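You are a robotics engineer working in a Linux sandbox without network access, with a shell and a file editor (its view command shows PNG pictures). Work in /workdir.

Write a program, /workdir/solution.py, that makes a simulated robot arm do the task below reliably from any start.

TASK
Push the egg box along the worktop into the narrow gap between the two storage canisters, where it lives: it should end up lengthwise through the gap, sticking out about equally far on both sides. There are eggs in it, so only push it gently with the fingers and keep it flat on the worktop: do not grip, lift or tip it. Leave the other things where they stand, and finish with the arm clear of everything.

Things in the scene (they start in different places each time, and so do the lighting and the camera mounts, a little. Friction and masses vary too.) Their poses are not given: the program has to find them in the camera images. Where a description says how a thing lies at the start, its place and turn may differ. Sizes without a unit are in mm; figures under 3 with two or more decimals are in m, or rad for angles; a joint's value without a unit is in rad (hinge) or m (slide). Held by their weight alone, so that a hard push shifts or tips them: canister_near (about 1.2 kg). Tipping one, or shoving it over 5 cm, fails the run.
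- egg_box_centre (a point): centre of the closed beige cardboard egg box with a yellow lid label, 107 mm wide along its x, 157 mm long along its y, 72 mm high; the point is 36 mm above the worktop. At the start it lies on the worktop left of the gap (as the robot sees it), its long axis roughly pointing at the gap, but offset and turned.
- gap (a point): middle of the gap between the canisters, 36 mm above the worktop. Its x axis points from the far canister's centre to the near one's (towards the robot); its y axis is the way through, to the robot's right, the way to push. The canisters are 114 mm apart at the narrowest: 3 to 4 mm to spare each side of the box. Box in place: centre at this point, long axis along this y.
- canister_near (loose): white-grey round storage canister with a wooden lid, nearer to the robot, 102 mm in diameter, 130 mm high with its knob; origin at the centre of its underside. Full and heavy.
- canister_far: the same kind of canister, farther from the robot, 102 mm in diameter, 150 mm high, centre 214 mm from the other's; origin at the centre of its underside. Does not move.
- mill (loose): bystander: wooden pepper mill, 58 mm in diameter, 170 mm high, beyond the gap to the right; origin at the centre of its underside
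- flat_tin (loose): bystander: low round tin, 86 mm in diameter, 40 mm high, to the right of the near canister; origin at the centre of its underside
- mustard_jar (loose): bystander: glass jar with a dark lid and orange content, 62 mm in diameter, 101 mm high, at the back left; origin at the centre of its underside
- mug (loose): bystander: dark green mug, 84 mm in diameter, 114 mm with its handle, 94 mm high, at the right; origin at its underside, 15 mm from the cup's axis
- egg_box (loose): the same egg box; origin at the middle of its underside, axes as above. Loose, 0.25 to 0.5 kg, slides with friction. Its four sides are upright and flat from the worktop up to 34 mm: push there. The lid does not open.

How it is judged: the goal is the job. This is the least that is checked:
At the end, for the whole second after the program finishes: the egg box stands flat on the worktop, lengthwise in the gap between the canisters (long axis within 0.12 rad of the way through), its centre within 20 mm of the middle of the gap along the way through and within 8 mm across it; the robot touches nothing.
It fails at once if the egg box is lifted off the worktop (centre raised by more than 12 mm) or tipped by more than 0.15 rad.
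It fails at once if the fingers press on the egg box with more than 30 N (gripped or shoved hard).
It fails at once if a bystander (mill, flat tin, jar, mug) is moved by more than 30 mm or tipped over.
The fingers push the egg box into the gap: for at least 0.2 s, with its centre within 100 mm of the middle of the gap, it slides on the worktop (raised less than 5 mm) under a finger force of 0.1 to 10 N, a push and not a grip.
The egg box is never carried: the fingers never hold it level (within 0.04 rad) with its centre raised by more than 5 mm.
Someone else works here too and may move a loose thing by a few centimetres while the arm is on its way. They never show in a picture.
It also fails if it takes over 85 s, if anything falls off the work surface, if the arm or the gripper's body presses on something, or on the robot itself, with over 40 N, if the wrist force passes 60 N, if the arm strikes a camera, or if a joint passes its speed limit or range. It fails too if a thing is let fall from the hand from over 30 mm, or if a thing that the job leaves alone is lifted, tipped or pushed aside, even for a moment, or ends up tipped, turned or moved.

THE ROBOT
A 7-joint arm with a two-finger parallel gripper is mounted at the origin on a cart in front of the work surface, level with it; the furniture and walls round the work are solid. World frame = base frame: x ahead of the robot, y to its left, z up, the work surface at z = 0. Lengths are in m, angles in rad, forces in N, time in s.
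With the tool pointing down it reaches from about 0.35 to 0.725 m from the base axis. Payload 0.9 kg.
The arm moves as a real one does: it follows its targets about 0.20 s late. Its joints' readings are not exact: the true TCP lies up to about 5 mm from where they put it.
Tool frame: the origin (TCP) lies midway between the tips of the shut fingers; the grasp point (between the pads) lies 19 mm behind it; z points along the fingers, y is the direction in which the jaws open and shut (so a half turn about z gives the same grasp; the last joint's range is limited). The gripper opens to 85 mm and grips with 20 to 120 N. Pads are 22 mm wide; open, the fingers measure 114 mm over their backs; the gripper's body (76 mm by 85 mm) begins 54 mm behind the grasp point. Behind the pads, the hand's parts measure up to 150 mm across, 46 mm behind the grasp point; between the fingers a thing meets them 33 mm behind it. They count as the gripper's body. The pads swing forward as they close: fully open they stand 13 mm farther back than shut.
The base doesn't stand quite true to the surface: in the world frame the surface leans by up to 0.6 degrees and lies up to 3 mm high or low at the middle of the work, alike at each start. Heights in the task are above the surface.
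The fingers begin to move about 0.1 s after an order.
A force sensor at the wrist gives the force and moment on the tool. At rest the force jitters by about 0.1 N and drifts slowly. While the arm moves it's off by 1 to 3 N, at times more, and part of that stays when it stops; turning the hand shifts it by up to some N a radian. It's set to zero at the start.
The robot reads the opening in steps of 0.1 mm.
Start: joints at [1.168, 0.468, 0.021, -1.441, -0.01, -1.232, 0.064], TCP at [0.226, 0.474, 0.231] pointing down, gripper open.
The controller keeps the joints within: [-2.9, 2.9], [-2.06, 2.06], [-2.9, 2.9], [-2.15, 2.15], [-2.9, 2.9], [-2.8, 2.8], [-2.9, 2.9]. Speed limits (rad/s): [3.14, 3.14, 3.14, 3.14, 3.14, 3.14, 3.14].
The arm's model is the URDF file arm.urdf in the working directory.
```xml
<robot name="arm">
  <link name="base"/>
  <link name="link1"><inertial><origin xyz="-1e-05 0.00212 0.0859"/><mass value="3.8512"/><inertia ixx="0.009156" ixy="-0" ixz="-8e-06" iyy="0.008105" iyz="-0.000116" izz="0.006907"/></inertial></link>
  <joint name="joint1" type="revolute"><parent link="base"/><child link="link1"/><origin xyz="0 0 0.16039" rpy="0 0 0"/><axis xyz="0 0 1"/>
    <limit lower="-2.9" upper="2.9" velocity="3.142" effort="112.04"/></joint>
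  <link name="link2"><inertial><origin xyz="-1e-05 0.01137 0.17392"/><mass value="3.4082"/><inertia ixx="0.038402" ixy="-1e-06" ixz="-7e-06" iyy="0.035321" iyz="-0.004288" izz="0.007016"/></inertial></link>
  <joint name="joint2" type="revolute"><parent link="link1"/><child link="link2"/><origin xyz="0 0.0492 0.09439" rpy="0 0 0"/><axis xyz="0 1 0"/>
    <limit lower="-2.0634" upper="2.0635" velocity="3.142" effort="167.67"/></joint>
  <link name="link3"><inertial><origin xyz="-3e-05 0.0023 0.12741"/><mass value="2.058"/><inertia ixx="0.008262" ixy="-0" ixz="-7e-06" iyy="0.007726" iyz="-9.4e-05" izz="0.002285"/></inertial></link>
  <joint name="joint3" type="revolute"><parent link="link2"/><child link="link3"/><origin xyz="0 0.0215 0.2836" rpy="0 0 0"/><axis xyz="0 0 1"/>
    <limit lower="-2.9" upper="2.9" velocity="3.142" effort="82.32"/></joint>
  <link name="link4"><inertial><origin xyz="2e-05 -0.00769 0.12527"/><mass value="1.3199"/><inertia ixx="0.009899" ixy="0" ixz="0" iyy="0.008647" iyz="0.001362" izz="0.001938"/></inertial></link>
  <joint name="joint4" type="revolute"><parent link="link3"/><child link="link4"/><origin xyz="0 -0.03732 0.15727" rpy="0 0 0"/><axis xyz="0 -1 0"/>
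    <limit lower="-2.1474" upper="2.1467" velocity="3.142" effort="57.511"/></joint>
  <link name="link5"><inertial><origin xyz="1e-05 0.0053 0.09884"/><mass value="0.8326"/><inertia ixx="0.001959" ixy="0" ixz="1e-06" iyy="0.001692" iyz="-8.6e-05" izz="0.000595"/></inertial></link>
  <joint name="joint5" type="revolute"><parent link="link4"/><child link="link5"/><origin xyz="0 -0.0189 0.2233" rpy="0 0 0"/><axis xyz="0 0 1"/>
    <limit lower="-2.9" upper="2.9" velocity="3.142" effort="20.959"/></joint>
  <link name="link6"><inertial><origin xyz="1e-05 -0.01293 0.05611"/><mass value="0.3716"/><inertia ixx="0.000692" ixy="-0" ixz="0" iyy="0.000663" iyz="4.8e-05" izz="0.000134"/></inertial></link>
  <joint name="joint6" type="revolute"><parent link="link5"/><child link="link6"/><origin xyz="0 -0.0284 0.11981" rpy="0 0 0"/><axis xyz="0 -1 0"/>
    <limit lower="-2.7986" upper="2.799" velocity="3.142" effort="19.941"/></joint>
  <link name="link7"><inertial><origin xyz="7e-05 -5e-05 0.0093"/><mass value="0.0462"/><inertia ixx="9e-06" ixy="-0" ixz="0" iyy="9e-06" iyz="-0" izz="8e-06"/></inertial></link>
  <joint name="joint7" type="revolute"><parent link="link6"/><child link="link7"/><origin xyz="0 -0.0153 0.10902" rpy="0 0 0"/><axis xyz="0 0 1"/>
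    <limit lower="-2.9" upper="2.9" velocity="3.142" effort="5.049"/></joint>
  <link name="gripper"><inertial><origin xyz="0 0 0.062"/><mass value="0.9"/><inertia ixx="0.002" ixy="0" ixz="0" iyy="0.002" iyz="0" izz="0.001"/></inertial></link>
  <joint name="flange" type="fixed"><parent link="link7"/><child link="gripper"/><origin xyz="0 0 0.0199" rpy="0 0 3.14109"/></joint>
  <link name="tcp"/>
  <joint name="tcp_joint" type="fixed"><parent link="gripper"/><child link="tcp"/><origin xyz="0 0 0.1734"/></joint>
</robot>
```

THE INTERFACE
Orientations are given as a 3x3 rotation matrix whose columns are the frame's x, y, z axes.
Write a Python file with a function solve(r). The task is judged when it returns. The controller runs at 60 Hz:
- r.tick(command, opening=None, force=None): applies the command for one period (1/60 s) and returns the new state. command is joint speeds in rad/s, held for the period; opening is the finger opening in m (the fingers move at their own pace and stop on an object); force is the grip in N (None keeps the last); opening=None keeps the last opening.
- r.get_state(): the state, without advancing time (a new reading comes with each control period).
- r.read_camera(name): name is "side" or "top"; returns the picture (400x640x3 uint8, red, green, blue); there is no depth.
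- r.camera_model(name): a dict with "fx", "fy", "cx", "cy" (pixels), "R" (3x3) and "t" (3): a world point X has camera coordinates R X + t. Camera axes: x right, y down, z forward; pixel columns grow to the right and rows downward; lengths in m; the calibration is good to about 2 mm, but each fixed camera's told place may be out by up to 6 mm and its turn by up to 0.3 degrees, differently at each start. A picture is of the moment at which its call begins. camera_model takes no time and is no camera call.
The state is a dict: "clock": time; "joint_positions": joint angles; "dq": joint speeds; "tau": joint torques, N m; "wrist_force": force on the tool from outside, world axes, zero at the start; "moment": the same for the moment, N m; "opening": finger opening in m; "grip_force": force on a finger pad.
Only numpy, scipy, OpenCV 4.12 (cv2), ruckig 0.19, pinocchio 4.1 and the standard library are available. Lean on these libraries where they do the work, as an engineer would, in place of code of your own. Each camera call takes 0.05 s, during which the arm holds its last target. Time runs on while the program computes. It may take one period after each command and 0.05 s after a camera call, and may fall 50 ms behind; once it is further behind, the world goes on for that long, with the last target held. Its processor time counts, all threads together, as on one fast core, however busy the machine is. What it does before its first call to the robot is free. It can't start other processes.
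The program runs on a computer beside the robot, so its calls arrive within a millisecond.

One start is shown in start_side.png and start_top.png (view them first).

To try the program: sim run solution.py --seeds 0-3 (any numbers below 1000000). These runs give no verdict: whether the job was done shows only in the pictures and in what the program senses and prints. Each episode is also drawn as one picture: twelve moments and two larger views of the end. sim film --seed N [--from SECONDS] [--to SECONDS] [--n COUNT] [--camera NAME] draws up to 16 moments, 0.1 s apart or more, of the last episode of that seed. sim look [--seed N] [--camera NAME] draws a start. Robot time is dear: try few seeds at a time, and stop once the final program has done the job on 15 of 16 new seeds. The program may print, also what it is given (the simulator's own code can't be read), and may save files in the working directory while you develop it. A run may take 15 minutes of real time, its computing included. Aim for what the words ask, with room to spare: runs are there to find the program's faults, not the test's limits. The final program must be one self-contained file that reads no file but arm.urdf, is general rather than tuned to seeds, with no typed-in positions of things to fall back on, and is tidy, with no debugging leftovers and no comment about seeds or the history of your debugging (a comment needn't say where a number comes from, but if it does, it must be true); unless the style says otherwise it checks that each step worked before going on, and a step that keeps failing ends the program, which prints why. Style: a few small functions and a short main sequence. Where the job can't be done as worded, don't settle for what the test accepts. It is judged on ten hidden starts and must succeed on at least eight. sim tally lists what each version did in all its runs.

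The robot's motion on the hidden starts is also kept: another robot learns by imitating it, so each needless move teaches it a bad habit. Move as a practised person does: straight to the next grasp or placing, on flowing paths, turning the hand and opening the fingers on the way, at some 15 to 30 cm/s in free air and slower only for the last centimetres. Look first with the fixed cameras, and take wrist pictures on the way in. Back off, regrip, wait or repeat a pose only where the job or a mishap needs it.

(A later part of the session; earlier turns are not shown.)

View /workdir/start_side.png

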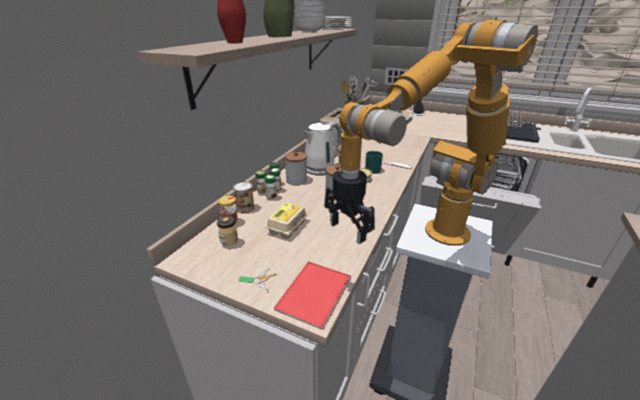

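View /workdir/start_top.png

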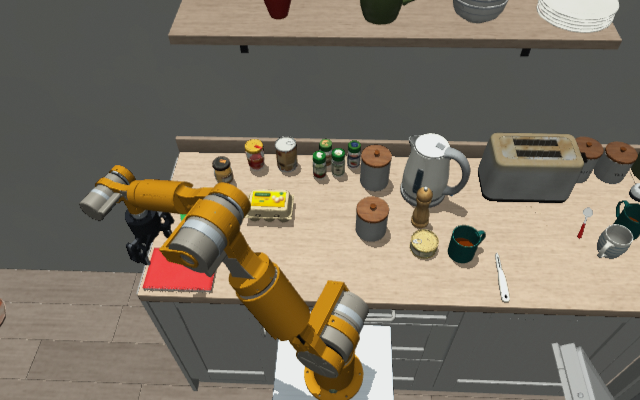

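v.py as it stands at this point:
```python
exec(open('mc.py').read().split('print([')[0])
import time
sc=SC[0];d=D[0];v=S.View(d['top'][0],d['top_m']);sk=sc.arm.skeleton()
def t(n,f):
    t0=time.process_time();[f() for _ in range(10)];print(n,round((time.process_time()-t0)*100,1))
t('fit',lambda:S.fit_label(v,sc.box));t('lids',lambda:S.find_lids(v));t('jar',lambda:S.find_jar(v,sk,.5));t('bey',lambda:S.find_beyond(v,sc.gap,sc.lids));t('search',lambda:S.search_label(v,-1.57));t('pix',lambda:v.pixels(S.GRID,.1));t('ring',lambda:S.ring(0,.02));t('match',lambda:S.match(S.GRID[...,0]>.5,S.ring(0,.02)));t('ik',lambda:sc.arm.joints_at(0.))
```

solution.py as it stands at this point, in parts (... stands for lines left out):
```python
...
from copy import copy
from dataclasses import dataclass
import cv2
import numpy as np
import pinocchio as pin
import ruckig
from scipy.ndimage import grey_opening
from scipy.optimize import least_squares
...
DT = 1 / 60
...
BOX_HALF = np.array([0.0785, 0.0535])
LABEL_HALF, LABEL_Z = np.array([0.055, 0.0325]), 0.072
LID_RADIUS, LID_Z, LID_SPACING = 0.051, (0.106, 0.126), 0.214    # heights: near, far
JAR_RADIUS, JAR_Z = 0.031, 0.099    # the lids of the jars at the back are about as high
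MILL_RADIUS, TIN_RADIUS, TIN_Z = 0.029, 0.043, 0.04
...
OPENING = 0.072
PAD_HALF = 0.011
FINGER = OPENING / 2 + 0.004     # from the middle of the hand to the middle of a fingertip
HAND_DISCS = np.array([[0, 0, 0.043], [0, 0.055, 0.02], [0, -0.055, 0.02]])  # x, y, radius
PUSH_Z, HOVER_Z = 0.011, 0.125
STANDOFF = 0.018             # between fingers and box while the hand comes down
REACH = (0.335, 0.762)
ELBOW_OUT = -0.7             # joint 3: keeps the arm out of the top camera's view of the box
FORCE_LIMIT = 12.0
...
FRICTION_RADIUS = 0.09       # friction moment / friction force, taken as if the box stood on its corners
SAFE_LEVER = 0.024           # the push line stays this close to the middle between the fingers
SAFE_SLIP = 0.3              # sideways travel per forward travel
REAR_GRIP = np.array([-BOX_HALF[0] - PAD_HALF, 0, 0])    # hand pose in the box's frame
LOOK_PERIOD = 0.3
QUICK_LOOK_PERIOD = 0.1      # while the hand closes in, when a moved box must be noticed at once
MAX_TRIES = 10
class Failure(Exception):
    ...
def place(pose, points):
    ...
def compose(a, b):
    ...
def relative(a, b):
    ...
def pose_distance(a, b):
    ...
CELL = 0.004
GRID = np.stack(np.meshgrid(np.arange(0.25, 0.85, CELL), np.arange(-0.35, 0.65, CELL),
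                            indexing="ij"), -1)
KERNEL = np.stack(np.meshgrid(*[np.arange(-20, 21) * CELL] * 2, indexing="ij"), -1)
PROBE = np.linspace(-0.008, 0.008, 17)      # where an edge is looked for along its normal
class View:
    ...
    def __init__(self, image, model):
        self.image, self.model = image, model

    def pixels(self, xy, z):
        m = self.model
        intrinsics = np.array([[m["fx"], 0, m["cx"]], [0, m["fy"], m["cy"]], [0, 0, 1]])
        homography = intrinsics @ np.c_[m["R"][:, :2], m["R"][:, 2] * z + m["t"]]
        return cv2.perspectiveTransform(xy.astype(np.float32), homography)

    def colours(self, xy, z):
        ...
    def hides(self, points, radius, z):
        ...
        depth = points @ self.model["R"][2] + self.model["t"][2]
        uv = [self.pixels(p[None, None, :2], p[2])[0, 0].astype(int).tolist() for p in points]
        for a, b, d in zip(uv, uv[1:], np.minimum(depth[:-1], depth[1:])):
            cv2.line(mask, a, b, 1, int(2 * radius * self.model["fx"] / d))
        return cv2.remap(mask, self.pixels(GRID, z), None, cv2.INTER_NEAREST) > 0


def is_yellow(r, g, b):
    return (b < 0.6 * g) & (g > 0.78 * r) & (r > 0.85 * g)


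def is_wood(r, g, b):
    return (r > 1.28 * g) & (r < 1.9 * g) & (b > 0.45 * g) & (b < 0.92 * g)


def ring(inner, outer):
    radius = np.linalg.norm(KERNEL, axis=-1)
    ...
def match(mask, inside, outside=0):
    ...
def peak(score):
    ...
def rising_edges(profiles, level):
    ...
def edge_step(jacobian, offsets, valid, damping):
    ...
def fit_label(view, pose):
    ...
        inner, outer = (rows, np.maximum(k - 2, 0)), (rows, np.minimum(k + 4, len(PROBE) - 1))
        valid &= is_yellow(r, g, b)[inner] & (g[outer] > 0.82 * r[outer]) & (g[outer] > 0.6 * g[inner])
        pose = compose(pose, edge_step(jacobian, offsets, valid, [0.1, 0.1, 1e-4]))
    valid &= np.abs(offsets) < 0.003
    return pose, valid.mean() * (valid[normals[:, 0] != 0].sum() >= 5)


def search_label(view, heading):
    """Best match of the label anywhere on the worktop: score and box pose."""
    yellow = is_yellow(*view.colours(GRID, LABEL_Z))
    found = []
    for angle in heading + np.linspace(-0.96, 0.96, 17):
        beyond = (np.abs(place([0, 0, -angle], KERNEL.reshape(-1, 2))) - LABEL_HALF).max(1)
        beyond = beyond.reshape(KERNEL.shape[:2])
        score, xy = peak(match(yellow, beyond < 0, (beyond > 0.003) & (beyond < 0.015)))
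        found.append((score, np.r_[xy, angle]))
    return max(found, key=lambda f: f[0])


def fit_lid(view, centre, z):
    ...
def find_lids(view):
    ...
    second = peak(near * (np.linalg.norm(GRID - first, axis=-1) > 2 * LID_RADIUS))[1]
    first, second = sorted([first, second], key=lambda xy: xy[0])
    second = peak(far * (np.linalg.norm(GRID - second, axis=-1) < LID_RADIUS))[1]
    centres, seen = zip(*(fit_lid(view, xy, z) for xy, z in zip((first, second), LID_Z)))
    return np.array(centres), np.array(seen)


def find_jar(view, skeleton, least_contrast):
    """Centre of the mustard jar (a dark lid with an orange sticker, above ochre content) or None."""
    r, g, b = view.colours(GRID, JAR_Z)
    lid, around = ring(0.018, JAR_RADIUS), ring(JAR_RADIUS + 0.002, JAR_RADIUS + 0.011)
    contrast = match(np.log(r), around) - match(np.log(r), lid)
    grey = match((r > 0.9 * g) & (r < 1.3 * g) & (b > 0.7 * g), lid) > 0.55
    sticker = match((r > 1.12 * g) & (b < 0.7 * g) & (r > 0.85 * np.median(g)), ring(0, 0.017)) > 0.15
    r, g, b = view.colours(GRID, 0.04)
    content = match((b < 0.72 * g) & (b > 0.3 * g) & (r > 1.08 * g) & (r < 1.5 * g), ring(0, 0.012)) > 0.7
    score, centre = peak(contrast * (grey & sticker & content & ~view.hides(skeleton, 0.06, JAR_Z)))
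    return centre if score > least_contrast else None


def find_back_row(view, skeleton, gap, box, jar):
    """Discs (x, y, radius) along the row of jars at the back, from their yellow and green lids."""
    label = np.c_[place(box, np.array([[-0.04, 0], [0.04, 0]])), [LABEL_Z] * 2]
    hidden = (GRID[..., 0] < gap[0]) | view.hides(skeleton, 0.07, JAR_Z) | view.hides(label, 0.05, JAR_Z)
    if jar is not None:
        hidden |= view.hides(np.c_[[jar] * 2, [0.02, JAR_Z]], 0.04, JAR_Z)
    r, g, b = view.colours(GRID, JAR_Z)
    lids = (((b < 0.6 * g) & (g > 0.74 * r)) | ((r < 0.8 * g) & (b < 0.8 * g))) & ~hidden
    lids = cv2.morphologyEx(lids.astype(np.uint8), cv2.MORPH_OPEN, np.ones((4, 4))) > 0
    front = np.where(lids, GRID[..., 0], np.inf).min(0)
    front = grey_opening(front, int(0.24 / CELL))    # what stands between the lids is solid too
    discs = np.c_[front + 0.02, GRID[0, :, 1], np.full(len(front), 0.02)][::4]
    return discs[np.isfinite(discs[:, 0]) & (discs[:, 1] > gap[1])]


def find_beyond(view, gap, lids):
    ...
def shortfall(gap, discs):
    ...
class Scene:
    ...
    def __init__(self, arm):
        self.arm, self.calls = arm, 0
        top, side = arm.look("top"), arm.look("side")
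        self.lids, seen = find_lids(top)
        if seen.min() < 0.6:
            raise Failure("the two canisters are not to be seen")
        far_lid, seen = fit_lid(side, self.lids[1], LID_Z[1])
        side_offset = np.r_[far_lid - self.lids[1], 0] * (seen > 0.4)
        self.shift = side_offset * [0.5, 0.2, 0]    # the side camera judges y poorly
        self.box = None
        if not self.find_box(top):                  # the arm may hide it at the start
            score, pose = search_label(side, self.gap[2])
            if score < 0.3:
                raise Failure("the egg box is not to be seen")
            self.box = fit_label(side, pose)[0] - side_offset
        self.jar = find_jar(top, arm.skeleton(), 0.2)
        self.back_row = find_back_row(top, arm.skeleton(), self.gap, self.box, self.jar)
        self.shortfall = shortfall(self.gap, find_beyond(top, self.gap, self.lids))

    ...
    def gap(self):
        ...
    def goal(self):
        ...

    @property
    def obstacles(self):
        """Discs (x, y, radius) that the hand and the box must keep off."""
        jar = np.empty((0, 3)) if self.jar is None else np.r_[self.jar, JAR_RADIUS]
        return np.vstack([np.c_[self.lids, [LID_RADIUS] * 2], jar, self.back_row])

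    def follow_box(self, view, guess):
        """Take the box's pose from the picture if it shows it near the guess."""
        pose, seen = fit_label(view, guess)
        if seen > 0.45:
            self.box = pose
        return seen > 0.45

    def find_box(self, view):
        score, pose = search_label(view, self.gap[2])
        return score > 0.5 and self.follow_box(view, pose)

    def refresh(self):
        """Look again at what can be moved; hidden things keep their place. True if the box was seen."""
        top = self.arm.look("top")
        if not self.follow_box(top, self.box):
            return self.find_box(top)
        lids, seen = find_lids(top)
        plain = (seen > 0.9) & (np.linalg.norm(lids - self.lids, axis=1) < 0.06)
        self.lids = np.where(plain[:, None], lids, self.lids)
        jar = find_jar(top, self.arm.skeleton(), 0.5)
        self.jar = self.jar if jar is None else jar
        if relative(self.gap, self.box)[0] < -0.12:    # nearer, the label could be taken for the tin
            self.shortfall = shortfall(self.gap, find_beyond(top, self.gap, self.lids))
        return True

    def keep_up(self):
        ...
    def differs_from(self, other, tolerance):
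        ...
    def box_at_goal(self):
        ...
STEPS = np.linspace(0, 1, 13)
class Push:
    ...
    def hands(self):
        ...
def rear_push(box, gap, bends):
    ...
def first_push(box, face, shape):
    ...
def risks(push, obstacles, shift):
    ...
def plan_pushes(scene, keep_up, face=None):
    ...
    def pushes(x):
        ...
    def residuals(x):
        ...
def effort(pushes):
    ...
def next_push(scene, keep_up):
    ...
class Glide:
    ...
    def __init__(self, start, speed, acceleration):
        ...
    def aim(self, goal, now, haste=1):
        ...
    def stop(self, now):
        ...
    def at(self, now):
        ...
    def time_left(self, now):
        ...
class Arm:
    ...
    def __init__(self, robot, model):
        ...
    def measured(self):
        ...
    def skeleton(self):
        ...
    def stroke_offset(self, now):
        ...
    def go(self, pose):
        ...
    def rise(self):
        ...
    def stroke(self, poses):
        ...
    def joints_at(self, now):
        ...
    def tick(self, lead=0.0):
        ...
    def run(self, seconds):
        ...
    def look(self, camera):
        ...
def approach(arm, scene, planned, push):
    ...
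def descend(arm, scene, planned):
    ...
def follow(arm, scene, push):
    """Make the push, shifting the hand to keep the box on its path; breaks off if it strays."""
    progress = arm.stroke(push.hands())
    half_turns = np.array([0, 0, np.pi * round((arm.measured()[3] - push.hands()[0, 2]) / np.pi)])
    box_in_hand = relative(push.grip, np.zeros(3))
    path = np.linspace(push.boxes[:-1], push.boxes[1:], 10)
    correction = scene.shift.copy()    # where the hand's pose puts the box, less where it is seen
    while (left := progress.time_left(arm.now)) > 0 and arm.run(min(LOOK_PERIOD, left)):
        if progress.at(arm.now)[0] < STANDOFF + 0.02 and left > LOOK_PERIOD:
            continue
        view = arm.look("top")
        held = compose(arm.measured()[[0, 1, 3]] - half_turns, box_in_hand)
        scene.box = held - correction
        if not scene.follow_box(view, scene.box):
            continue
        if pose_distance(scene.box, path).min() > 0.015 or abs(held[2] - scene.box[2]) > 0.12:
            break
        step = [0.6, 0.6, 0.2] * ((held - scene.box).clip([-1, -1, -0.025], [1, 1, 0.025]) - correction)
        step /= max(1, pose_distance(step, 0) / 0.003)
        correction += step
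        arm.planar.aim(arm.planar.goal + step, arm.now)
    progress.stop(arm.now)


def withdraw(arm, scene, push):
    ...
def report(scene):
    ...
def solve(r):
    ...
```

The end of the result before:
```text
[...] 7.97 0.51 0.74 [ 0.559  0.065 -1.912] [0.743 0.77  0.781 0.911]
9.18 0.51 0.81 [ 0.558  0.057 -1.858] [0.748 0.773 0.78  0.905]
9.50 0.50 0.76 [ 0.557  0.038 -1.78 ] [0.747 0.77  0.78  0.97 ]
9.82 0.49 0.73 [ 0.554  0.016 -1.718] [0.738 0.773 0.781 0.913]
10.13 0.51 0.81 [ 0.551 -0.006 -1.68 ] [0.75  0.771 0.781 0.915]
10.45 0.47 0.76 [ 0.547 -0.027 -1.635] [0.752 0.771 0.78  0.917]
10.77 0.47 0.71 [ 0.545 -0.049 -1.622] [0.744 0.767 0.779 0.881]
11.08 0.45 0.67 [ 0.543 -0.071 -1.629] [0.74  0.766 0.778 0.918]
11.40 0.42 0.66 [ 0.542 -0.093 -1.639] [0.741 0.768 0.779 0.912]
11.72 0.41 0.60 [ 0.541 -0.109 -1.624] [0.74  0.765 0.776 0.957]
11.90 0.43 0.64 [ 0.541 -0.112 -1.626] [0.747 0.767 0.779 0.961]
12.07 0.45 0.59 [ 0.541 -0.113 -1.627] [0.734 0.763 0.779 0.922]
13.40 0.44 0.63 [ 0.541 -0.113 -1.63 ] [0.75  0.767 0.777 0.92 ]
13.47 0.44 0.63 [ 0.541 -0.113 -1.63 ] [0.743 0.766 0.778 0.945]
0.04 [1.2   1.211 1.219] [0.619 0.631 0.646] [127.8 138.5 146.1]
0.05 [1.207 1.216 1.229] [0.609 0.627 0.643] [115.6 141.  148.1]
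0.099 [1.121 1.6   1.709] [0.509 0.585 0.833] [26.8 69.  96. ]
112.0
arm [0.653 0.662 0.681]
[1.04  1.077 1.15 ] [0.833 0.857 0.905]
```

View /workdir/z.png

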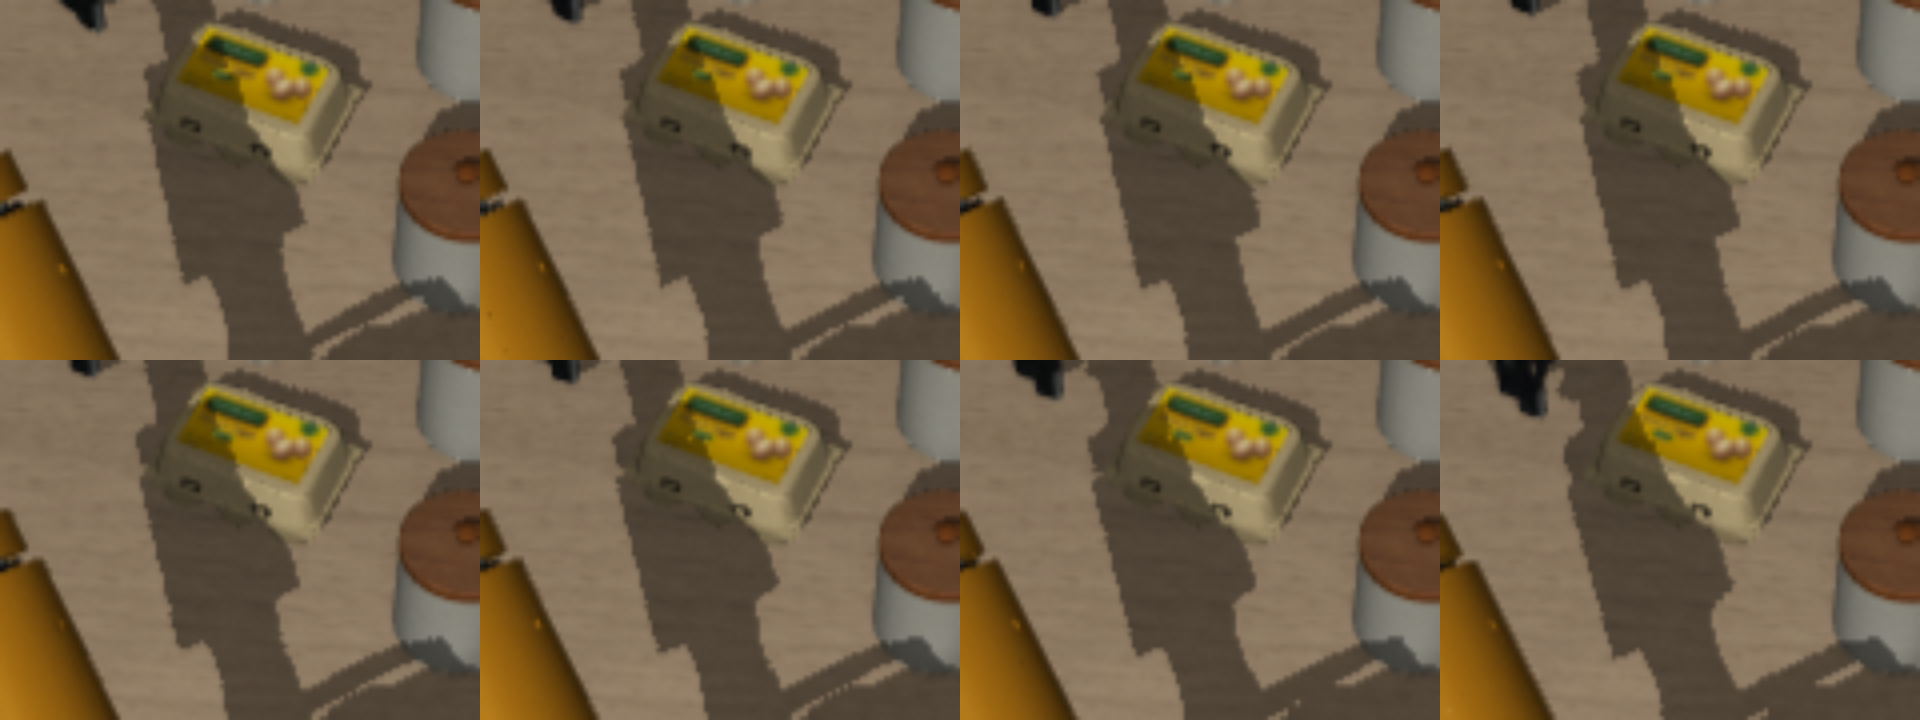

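```bash
cd /workdir; python - <<'E'
s=open('/workdir/solution.py').read()
def rep(a,b):
    global s
    assert a in s,a
    s=s.replace(a,b)
def block(a,b,new):
    global s
    i=s.index(a);j=s.index(b) if b else len(s)
    s=s[:i]+new+s[j:]
rep("(b < 0.6 * g) & (g > 0.78 * r) & (r > 0.85 * g)","(b < 0.6 * g) & (g > 0.715 * r) & (r > 0.85 * g)")
rep("(((b < 0.6 * g) & (g > 0.74 * r)) | (","(is_yellow(r, g, b) | (")
rep('''def search_label(view, heading):
    """Best match of the label anywhere on the worktop: score and box pose."""''','''def search_label(view, heading, region=True):
    """Best match of the label in a region of the grid: score and box pose."""''')
rep("(beyond < 0.015)))","(beyond < 0.015)) * region)")
rep("def find_jar(view, skeleton, least_contrast)","def find_jar(view, skeleton, gap, least_contrast)")
rep("r > 0.85 * np.median(g)","r > 0.6 * np.median(g)")
rep("    score, centre = peak(contrast * (grey & sticker & content & ~view.hides(skeleton, 0.06, JAR_Z)))",
"    back_left = (GRID > gap[:2] + 0.05).all(-1) & ~view.hides(skeleton, 0.06, JAR_Z)\n    score, centre = peak(contrast * (grey & sticker & content & back_left))")
rep("arm.skeleton(), 0.2)","arm.skeleton(), self.gap, 0.2)")
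rep("arm.skeleton(), 0.5)","arm.skeleton(), self.gap, 0.5)")
block("        self.box = None\n","        self.jar = find_jar(top, arm",'''        self.box = search_label(top, self.gap[2])[1]
        if not self.fit_box(top, self.box):         # the arm may hide it at the start
            score, pose = search_label(side, self.gap[2])
            if score < 0.3:
                raise Failure("the egg box is not to be seen")
            self.box = fit_label(side, pose)[0] - side_offset
''')
block("    def follow_box","    def refresh",'''    def fit_box(self, view, guess):
        """Take the box's pose from the picture if it shows it close to the guess."""
        pose, seen = fit_label(view, guess)
        if seen > 0.45:
            self.box = pose
        return seen > 0.45

    def search_box(self, view):
        """Find the box again within some centimetres of where it was."""
        around = np.linalg.norm(GRID - self.box[:2], axis=-1) < 0.08
        return self.fit_box(view, search_label(view, self.gap[2], around)[1])

''')
rep("""        if not self.follow_box(top, self.box):
            return self.find_box(top)""","""        if not self.fit_box(top, self.box):
            return self.search_box(top)""")
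rep("""        if not scene.follow_box(view, scene.box):
            continue
""","""        unseen = 0 if scene.fit_box(view, scene.box) or scene.search_box(view) else unseen + 1
        if unseen > 2 and push.grip[2] == 0:    # only in a side push may the hand hide the box
            break
        if unseen:
            continue
""")
rep("less where it is seen\n","less where it is seen\n    unseen = 0\n")
open('/workdir/solution.py','w').write(s)
s=open('/workdir/dbg_tail.py').read().replace("follow_box","fit_box");open('/workdir/dbg_tail.py','w').write(s)
E
cat > v.py <<'E'
exec(open('mc.py').read().split('print([')[0])
import glob
pk=S.peak
def stats(v,box):
    r,g,b=v.colours(S.place(box,np.random.uniform(-.9,.9,(400,2))*S.LABEL_HALF)[None],.072);m=b<.4*g
    lab=np.percentile((g/r)[m],[25,50])
    r,g,b=v.colours(S.GRID,.099);m=(b<.3*g)&(S.GRID[...,0]<.42)&(S.GRID[...,1]>.2)&(r<1.8*g)
    return lab,np.percentile((g/r)[m],[50,90])
for n,(sc,d) in enumerate(zip(SC,D)):
    v=S.View(d['top'][0],d['top_m']);s,p=S.search_label(v,sc.gap[2]);f,seen=S.fit_label(v,p);ss,ps=S.search_label(S.View(d['side'][0],d['side_m']),sc.gap[2])
    print(n,*stats(v,sc.box),'%.2f %.2f side %.2f %.3f'%(s,seen,ss,S.pose_distance(ps,sc.box)),sc.box,sc.jar,len(sc.back_row),sc.back_row[:,0].min().round(3))
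for f in glob.glob('logs/*.pkl'):
    L=pickle.load(open(f,'rb'));o=[];sc=SC[0];sc.box=None;jars=set()
    for i in L['img']:
        if i[1]!='top':continue
        v=S.View(i[2],i[3])
        if sc.box is None: sc.lids=S.find_lids(v)[0];sc.box=[x for x in L['fb'] if x[1]][0][2:5]
        old=sc.box;ok=sc.fit_box(v,sc.box) or sc.search_box(v);o.append('%d'%min(9,S.fit_label(v,sc.box)[1]*10) if ok else '.')
        if S.pose_distance(old,sc.box)>.035:o.append('!')
        j=S.find_jar(v,i[5],sc.gap,.2 if len(o)<2 else .5);jars.add(None if j is None else tuple(j.round(3).tolist()))
    print(f,''.join(o),jars)
E
python v.py
```

```text
0 [0.844 0.874] [0.677 0.697] 0.82 0.96 side 0.70 0.440 [ 0.516  0.182 -1.496] [0.73 0.43] 27 0.714
1 [0.815 0.846] [0.657 0.676] 0.82 0.84 side 0.71 0.009 [ 0.597  0.318 -1.461] [0.642 0.462] 14 0.714
2 [0.854 0.884] [0.675 0.699] 0.80 0.96 side 0.68 0.403 [ 0.456  0.132 -1.877] [0.69  0.406] 25 0.71
3 [0.855 0.883] [0.667 0.685] 0.85 0.96 side 0.69 0.528 [ 0.616  0.294 -1.876] [0.73  0.402] 22 0.718
4 [0.935 0.967] [0.656 0.72 ] 0.84 0.96 side 0.64 0.013 [ 0.529  0.107 -2.083] [0.71  0.382] 27 0.706
5 [0.921 0.955] [0.675 0.749] 0.78 0.81 side 0.65 0.013 [ 0.447  0.231 -1.665] [0.702 0.374] 27 0.698
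6 [0.849 0.899] [0.679 0.692] 0.69 0.00 side 0.69 0.009 [ 0.483  0.263 -1.67 ] [0.682 0.394] 26 0.718
7 [0.861 0.902] [0.669 0.691] 0.83 0.96 side 0.53 0.005 [ 0.474  0.154 -1.462] [0.674 0.39 ] 25 0.714
8 [0.686 0.726] [0.667 0.712] 0.57 0.00 side 0.59 0.004 [ 0.554  0.311 -1.265] [0.682 0.366] 25 0.718
9 [0.636 0.651] [0.638 0.682] 0.55 0.19 side 0.68 0.003 [ 0.511  0.3   -1.516] [0.67  0.378] 13 0.714
10 [0.818 0.845] [0.677 0.687] 0.84 0.96 side 0.30 0.020 [ 0.459  0.127 -1.598] [0.654 0.382] 25 0.71
11 [0.823 0.844] [0.663 0.677] 0.81 0.96 side 0.57 0.022 [ 0.472  0.219 -1.997] [0.666 0.394] 25 0.698
12 [0.745 0.82 ] [0.66  0.673] 0.68 0.69 side 0.70 0.010 [ 0.515  0.273 -1.263] [0.69  0.382] 25 0.706
13 [0.912 0.933] [0.681 0.726] 0.83 0.96 side 0.70 0.389 [ 0.573  0.147 -2.071] [0.674 0.382] 25 0.714
Traceback (most recent call last):
  File "/workdir/v.py", line 11, in <module>
    print(n,*stats(v,sc.box),'%.2f %.2f side %.2f %.3f'%(s,seen,ss,S.pose_distance(ps,sc.box)),sc.box,sc.jar,len(sc.back_row),sc.back_row[:,0].min().round(3))
             ~~~~~^^^^^^^^^^
  File "/workdir/v.py", line 6, in stats
    lab=np.percentile((g/r)[m],[25,50])
IndexError: index -1 is out of bounds for axis 0 with size 0
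```

```bash
cd /workdir; python - <<'E'
s=open('/workdir/solution.py').read()
def rep(a,b):
    global s
    assert a in s,a
    s=s.replace(a,b)
def block(a,b,new):
    global s
    i=s.index(a);j=s.index(b) if b else len(s)
    s=s[:i]+new+s[j:]
block("def is_yellow","def is_wood","")
s=s.replace("is_yellow(","view.is_yellow(")
rep("""        self.image, self.model = image, model
""",'''        self.image, self.model = image, model
        r, g, b = image[::4, ::4].reshape(-1, 3).T.astype(float)
        orange = (b < 0.6 * g) & (g > 0.5 * r) & (g < 0.82 * r) & (r > 60) & (r < 245)
        self.arm_hue = np.median(g[orange] / r[orange])    # most of the orange in view is the arm

    def is_yellow(self, r, g, b):
        """Yellow is greener than the arm in the same light, by more where red is overexposed."""
        return (b < 0.6 * g) & (g > (self.arm_hue + np.where(r < 245, 0.055, 0.14)) * r) & (r > 0.85 * g)
''')
open('/workdir/solution.py','w').write(s)
E
sed -i 's/lab=np.percentile((g\/r)\[m\],\[25,50\])/lab=np.percentile((g\/r)[m],[25,50]) if m.any() else 0/; s/    return lab,np.percentile.*/    return lab,round(v.arm_hue,3)/' v.py; python v.py
```

```text
0 [0.842 0.875] 0.677 0.81 0.96 side 0.65 0.027 [ 0.516  0.182 -1.496] [0.73 0.43] 27 0.714
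1 [0.821 0.843] 0.659 0.82 0.84 side 0.70 0.009 [ 0.597  0.318 -1.461] [0.642 0.462] 14 0.714
2 [0.848 0.877] 0.676 0.80 0.96 side 0.44 0.003 [ 0.456  0.132 -1.877] [0.69  0.406] 25 0.71
3 [0.855 0.886] 0.664 0.85 0.96 side 0.65 0.011 [ 0.616  0.294 -1.876] [0.73  0.402] 22 0.718
4 [0.939 0.963] 0.658 0.84 0.96 side 0.64 0.013 [ 0.529  0.107 -2.083] [0.71  0.382] 27 0.706
5 [0.922 0.959] 0.672 0.78 0.81 side 0.65 0.013 [ 0.447  0.231 -1.665] [0.702 0.374] 27 0.698
6 [0.85  0.887] 0.679 0.66 0.00 side 0.69 0.009 [ 0.483  0.263 -1.67 ] [0.682 0.394] 26 0.718
7 [0.858 0.892] 0.669 0.83 0.96 side 0.52 0.005 [ 0.474  0.154 -1.462] [0.674 0.39 ] 25 0.714
8 [0.685 0.719] 0.669 0.53 0.00 side 0.59 0.004 [ 0.554  0.311 -1.265] [0.682 0.366] 25 0.718
9 [0.635 0.658] 0.642 0.57 0.19 side 0.68 0.003 [ 0.511  0.3   -1.516] [0.67  0.378] 13 0.71
10 [0.81  0.835] 0.676 0.84 0.96 side 0.30 0.020 [ 0.459  0.127 -1.598] [0.654 0.382] 25 0.71
11 [0.822 0.849] 0.663 0.81 0.96 side 0.57 0.022 [ 0.472  0.219 -1.997] [0.666 0.394] 25 0.698
12 [0.779 0.824] 0.66 0.68 0.69 side 0.70 0.010 [ 0.515  0.273 -1.263] [0.69  0.382] 25 0.706
13 [0.911 0.933] 0.684 0.83 0.96 side 0.61 0.005 [ 0.573  0.147 -2.071] [0.674 0.382] 25 0.714
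14 [0.703 0.706] 0.702 0.47 0.00 side 0.66 0.017 [ 0.509  0.32  -1.807] [0.682 0.358] 26 0.722
15 [0.917 0.947] 0.7 0.83 0.96 side 0.69 0.006 [ 0.638  0.294 -1.598] [0.738 0.442] 25 0.71
16 [0.777 0.793] 0.651 0.88 0.96 side 0.73 0.012 [ 0.575  0.195 -1.472] [0.67 0.41] 26 0.706
17 [0.919 0.944] 0.679 0.81 0.96 side 0.71 0.011 [ 0.568  0.228 -1.291] [0.686 0.406] 25 0.706
18 [0.815 0.835] 0.667 0.85 0.96 side 0.69 0.007 [ 0.557  0.222 -1.458] [0.726 0.41 ] 25 0.706
19 [0.8   0.823] 0.68 0.72 0.71 side 0.68 0.007 [ 0.539  0.277 -1.665] [0.654 0.418] 25 0.71
20 [0.791 0.802] 0.677 0.79 0.96 side 0.10 0.433 [ 0.408  0.116 -1.407] [0.662 0.382] 25 0.71
21 [0.89  0.916] 0.703 0.82 0.91 side 0.59 0.028 [ 0.556  0.261 -1.761] [0.71  0.438] 25 0.734
22 [0.658 0.678] 0.653 0.60 0.00 side 0.63 0.017 [ 0.495  0.289 -1.297] [0.702 0.406] 25 0.714
23 [0.779 0.795] 0.644 0.83 0.96 side 0.57 0.023 [ 0.436  0.172 -1.755] [0.706 0.374] 25 0.714
24 [0.663 0.685] 0.682 0.48 0.21 side 0.70 0.013 [ 0.465  0.339 -1.703] [0.642 0.43 ] 25 0.698
25 [0.908 0.929] 0.692 0.83 0.96 side 0.42 0.009 [ 0.447  0.14  -1.457] [0.67  0.386] 25 0.702
26 [0.843 0.866] 0.692 0.81 0.96 side 0.64 0.007 [ 0.575  0.24  -1.787] [0.658 0.39 ] 25 0.702
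27 [0.845 0.868] 0.672 0.84 0.96 side 0.64 0.017 [ 0.526  0.175 -1.836] [0.71  0.398] 25 0.714
28 [0.719 0.747] 0.682 0.51 0.49 side 0.68 0.003 [ 0.58   0.348 -1.329] [0.694 0.414] 25 0.71
29 [0.804 0.828] 0.655 0.85 0.96 side 0.60 0.010 [ 0.569  0.216 -1.632] [0.646 0.386] 25 0.698
30 [0.922 0.941] 0.683 0.83 0.96 side 0.64 0.018 [ 0.626  0.247 -1.637] [0.71 0.41] 26 0.722
31 [0.819 0.837] 0.685 0.84 0.96 side 0.65 0.017 [ 0.482  0.19  -1.926] [0.71 0.41] 25 0.698
32 [0.883 0.919] 0.69 0.78 0.87 side 0.61 0.014 [ 0.556  0.269 -1.438] [0.666 0.378] 19 0.71
33 [0.791 0.898] 0.683 0.55 0.00 side 0.66 0.008 [ 0.471  0.266 -1.389] [0.678 0.374] 4 0.75
34 [0.683 0.699] 0.686 0.48 0.00 side 0.64 0.013 [ 0.504  0.3   -1.558] [0.658 0.43 ] 24 0.71
35 [0.827 0.848] 0.694 0.85 0.96 side 0.37 0.013 [ 0.451  0.108 -1.433] [0.65  0.414] 26 0.714
36 [0.849 0.913] 0.674 0.67 0.64 side 0.69 0.007 [ 0.479  0.26  -1.439] [0.654 0.382] 25 0.702
37 [0.85  0.879] 0.669 0.82 0.96 side 0.48 0.009 [ 0.415  0.206 -1.719] [0.682 0.426] 26 0.714
38 [0.881 0.914] 0.69 0.71 0.70 side 0.63 0.011 [ 0.501  0.274 -1.506] [0.654 0.418] 25 0.722
39 [0.879 0.915] 0.663 0.82 0.96 side 0.54 0.007 [ 0.476  0.16  -1.933] [0.718 0.406] 25 0.714
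40 [0.861 0.892] 0.693 0.84 0.96 side 0.66 0.002 [ 0.637  0.334 -1.884] [0.734 0.442] 25 0.718
41 [0.9   0.946] 0.696 0.81 0.96 side 0.62 0.005 [ 0.526  0.182 -1.765] [0.698 0.426] 25 0.71
logs/0.4422.pkl 999985.................................. {None, (0.666, 0.394)}
logs/0.4460.pkl 999998................................... {(0.69, 0.406), None, (0.69, 0.41), (0.694, 0.406)}
logs/0.4459.pkl ..699999999999998888888 {None, (0.67, 0.378)}
logs/0.4433.pkl 9999999999999999999999999999998777777 {None, (0.73, 0.402)}
logs/0.4327.pkl 666999999999999999999999887777 {None, (0.682, 0.394)}
logs/0.4495.pkl 9999955...........7!8999999999998877777 {None, (0.654, 0.382)}
logs/0.4529.pkl 9999999999999999999888888 {None, (0.698, 0.426)}
logs/0.4497.pkl 9999985.4......8!99999999999988777887 {None, (0.674, 0.382)}
logs/0.4414.pkl 9999965.......5!799999999998877877 {(0.674, 0.39), None}
logs/0.4499.pkl 9999975........6!89999999999877777 {None, (0.706, 0.386)}
logs/0.4514.pkl 779999999999999999999999999989999998776777 {None, (0.698, 0.382)}
logs/0.4351.pkl 999997655555554....5!8899999999999999999988777777 {(0.71, 0.406), None, (0.706, 0.406)}
logs/0.4539.pkl 99999999998899999999998877777 {None, (0.73, 0.43)}
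logs/0.4477.pkl 8899999999999999999999877777 {None, (0.702, 0.37), (0.702, 0.374)}
logs/0.4263.pkl 88999796......4.7!89999999999999999999998878788 {None, (0.642, 0.466), (0.642, 0.462)}
logs/0.4337.pkl ..78999999999999999999999998877777 {None, (0.686, 0.354), (0.682, 0.358)}
logs/0.4531.pkl 6589999999999999999999999998877777 {(0.682, 0.362), (0.682, 0.366), None}
```

```bash
cd /workdir; cat solution.py dbg_tail.py > dbg.py; sim run dbg.py --seeds 205 | grep -v drawn; sim run solution.py --seeds 300-307 | grep -v -e drawn -e printed; sim tally | tail -1
```

```text
seed 205: ran (15.53 s, 0.05 s of it while the program computed)
  peaks (forces smoothed over 0.04 s; joint_speed as a share of its limit): {'wrist_N': 2.07, 'joint_speed': 0.46}; upsets: ['egg_box was moved 21 mm at 2.1 s']
  printed:
    plan 0.08-0.58 box [-0.2084 -0.0299 -0.4276] grip [ 0.0184 -0.0645  1.5708] end [-0.1947  0.0192 -0.3047] jar [0.706 0.406] sh [-0.0026  0.0042]
     approach broke at 2.20 z 0.126 [-0.0022 -0.0213 -0.0023] [ 0.0001 -0.0001  0.0001  0.      0.      0.    ]
    plan 2.27-2.77 box [-0.187  -0.031  -0.4246] grip [ 0.0199 -0.0645  1.5708] end [-0.1727  0.0165 -0.2846] jar [0.706 0.406] sh [-0.0026  0.0042]
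     follow None 4.08-5.88 [-0.1732  0.0159 -0.287 ]
    plan 6.07-6.25 box [-0.1732  0.0159 -0.287 ] grip [-0.0895  0.      0.    ] end [0. 0. 0.] jar [0.706 0.406] sh [-0.0026  0.0042]
     approach broke at 7.25 z 0.127 [-0.0045  0.0034  0.0099] [-0. -0.  0.  0.  0.  0.]
    plan 7.32-7.43 box [-0.1764  0.0109 -0.2729] grip [-0.0895  0.      0.    ] end [0. 0. 0.] jar [0.706 0.406] sh [-0.0026  0.0042]
     follow None 8.88-12.55 [-0.0014 -0.0001  0.0051]
    The box is in the gap: -0.3 mm along, -0.1 mm across, +0.007 rad.
    min clearance [0.0037 0.0048]
    final [-0.0003 -0.0001  0.0062] lids moved [-0.0002 -0.      0.0002  0.0001]
    logs/0.4351.pkl
1 run
seed 300: ran (16.88 s)
  peaks (forces smoothed over 0.04 s; joint_speed as a share of its limit): {'wrist_N': 1.67, 'joint_speed': 0.46}; upsets: ['egg_box was moved 15 mm at 1.7 s']
    The box is in the gap: -0.5 mm along, +0.2 mm across, +0.006 rad.
seed 301: ran (11.37 s)
  peaks (forces smoothed over 0.04 s; joint_speed as a share of its limit): {'wrist_N': 1.56, 'joint_speed': 0.34}; upsets: ['egg_box was moved 23 mm at 1.5 s']
    The box is in the gap: -1.0 mm along, +0.9 mm across, +0.005 rad.
seed 302: ran (11.48 s)
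  peaks (forces smoothed over 0.04 s; joint_speed as a share of its limit): {'wrist_N': 1.58, 'joint_speed': 0.37}; upsets: ['egg_box was moved 35 mm at 1.6 s']
    The box is in the gap: -0.9 mm along, +0.1 mm across, +0.005 rad.
seed 303: ran (14.8 s)
  peaks (forces smoothed over 0.04 s; joint_speed as a share of its limit): {'wrist_N': 1.12, 'joint_speed': 0.44}
    The box is in the gap: -0.6 mm along, +0.7 mm across, +0.007 rad.
seed 304: ran (15.55 s)
  peaks (forces smoothed over 0.04 s; joint_speed as a share of its limit): {'wrist_N': 1.18, 'joint_speed': 0.46}
    The box is in the gap: -0.3 mm along, -0.5 mm across, +0.002 rad.
seed 305: ran (17.12 s)
  peaks (forces smoothed over 0.04 s; joint_speed as a share of its limit): {'wrist_N': 2.02, 'joint_speed': 0.45}; upsets: ['egg_box was moved 32 mm at 1.4 s']
    The box is in the gap: -0.1 mm along, -0.3 mm across, -0.000 rad.
seed 306: ran (17.92 s)
  peaks (forces smoothed over 0.04 s; joint_speed as a share of its limit): {'wrist_N': 1.08, 'joint_speed': 0.46}; upsets: ['egg_box was moved 31 mm at 1.2 s']
    The box is in the gap: -0.9 mm along, +1.0 mm across, -0.002 rad.
seed 307: ran (11.48 s)
  peaks (forces smoothed over 0.04 s; joint_speed as a share of its limit): {'wrist_N': 1.29, 'joint_speed': 0.51}
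    The box is in the gap: -0.4 mm along, +0.4 mm across, +0.006 rad.
8 run
version 11, solution.py as it stands: 8 runs, on seeds 300-307; peak wrist force 2 N, highest fall 0 mm, largest shift of a thing to be left alone 0 mm
```

```bash
cd /workdir; sim run solution.py --seeds 308-315 | grep -v -e drawn -e printed; sim tally | tail -5; python - <<'E'
import cv2,glob,numpy as np
T=[]
for s in range(300,316):
    f=sorted(glob.glob(f'pics/film_*_{s}.png'))[-1];im=cv2.imread(f)
    a=cv2.resize(im[800:990,170:480],None,fx=1.55,fy=1.55,interpolation=cv2.INTER_CUBIC);cv2.putText(a,str(s),(5,20),0,.7,(255,255,255),2);T.append(a)
cv2.imwrite('z.png',np.vstack([np.hstack(T[i:i+4]) for i in range(0,16,4)]))
E
python -m pyflakes solution.py 2>&1 | head -3; grep -n -i -e seed -e dbg -e debug solution.py; wc -l solution.py
```

View /workdir/z.png

```text
seed 308: ran (10.27 s)
  peaks (forces smoothed over 0.04 s; joint_speed as a share of its limit): {'wrist_N': 1.7, 'joint_speed': 0.44}; upsets: ['egg_box was moved 21 mm at 1.3 s']
    The box is in the gap: -0.8 mm along, +0.8 mm across, +0.005 rad.
seed 309: ran (16.02 s)
  peaks (forces smoothed over 0.04 s; joint_speed as a share of its limit): {'wrist_N': 2.09, 'joint_speed': 0.44}
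    The box is in the gap: -0.3 mm along, +0.2 mm across, +0.006 rad.
seed 310: ran (15.22 s)
  peaks (forces smoothed over 0.04 s; joint_speed as a share of its limit): {'wrist_N': 1.6, 'joint_speed': 0.44}
    The box is in the gap: -0.2 mm along, +0.5 mm across, +0.001 rad.
seed 311: ran (14.2 s)
  peaks (forces smoothed over 0.04 s; joint_speed as a share of its limit): {'wrist_N': 1.22, 'joint_speed': 0.33}
    The box is in the gap: -0.5 mm along, -0.4 mm across, +0.004 rad.
seed 312: ran (12.52 s)
  peaks (forces smoothed over 0.04 s; joint_speed as a share of its limit): {'wrist_N': 1.98, 'joint_speed': 0.51}; upsets: ['egg_box was moved 31 mm at 1.3 s']
    The box is in the gap: -0.6 mm along, +0.1 mm across, +0.010 rad.
seed 313: ran (11.38 s)
  peaks (forces smoothed over 0.04 s; joint_speed as a share of its limit): {'wrist_N': 2.23, 'joint_speed': 0.51}; upsets: ['egg_box was moved 16 mm at 1.2 s']
    The box is in the gap: -0.2 mm along, -0.9 mm across, +0.002 rad.
seed 314: ran (12.34 s, 0.06 s of it while the program computed)
  peaks (forces smoothed over 0.04 s; joint_speed as a share of its limit): {'wrist_N': 1.36, 'joint_speed': 0.42}; upsets: ['egg_box was moved 18 mm at 1.3 s']
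    The box is in the gap: -0.3 mm along, +0.1 mm across, +0.011 rad.
seed 315: ran (9.72 s)
  peaks (forces smoothed over 0.04 s; joint_speed as a share of its limit): {'wrist_N': 2.36, 'joint_speed': 0.51}
    The box is in the gap: +0.5 mm along, -0.5 mm across, -0.001 rad.
8 run
version 7, dbg.py: 4 runs, on seeds 2,113,115,206; peak wrist force 5 N, highest fall 0 mm, largest shift of a thing to be left alone 0 mm
version 8, solution.py: 8 runs, on seeds 200-207; peak wrist force 5 N, highest fall 0 mm, largest shift of a thing to be left alone 0 mm
version 9, dbg.py: 2 runs, on seeds 205-206; peak wrist force 2 N, highest fall 0 mm, largest shift of a thing to be left alone 0 mm
version 10, dbg.py: 1 runs, on seeds 205; peak wrist force 2 N, highest fall 0 mm, largest shift of a thing to be left alone 0 mm
version 11, solution.py as it stands: 16 runs, on seeds 300-315; peak wrist force 2 N, highest fall 0 mm, largest shift of a thing to be left alone 0 mm
688 solution.py
```

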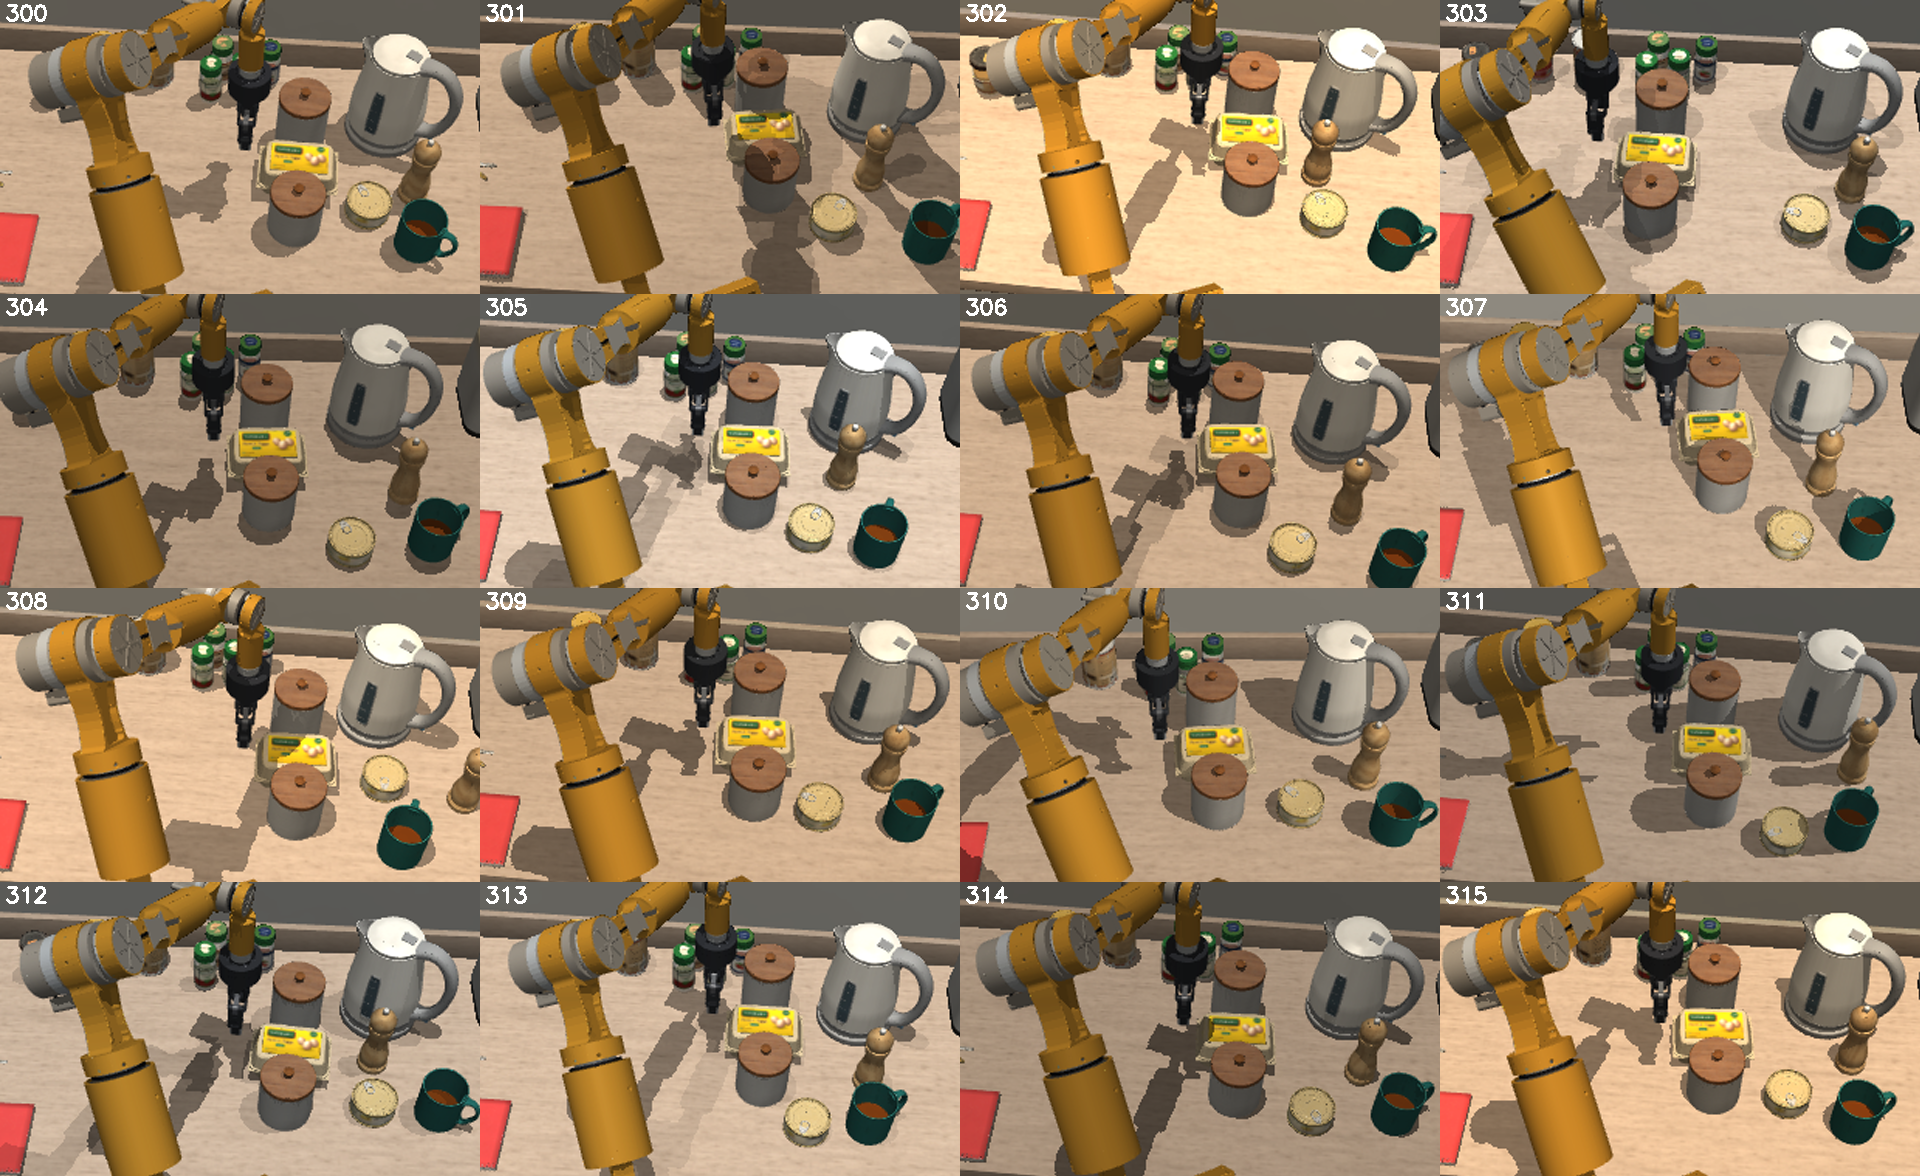

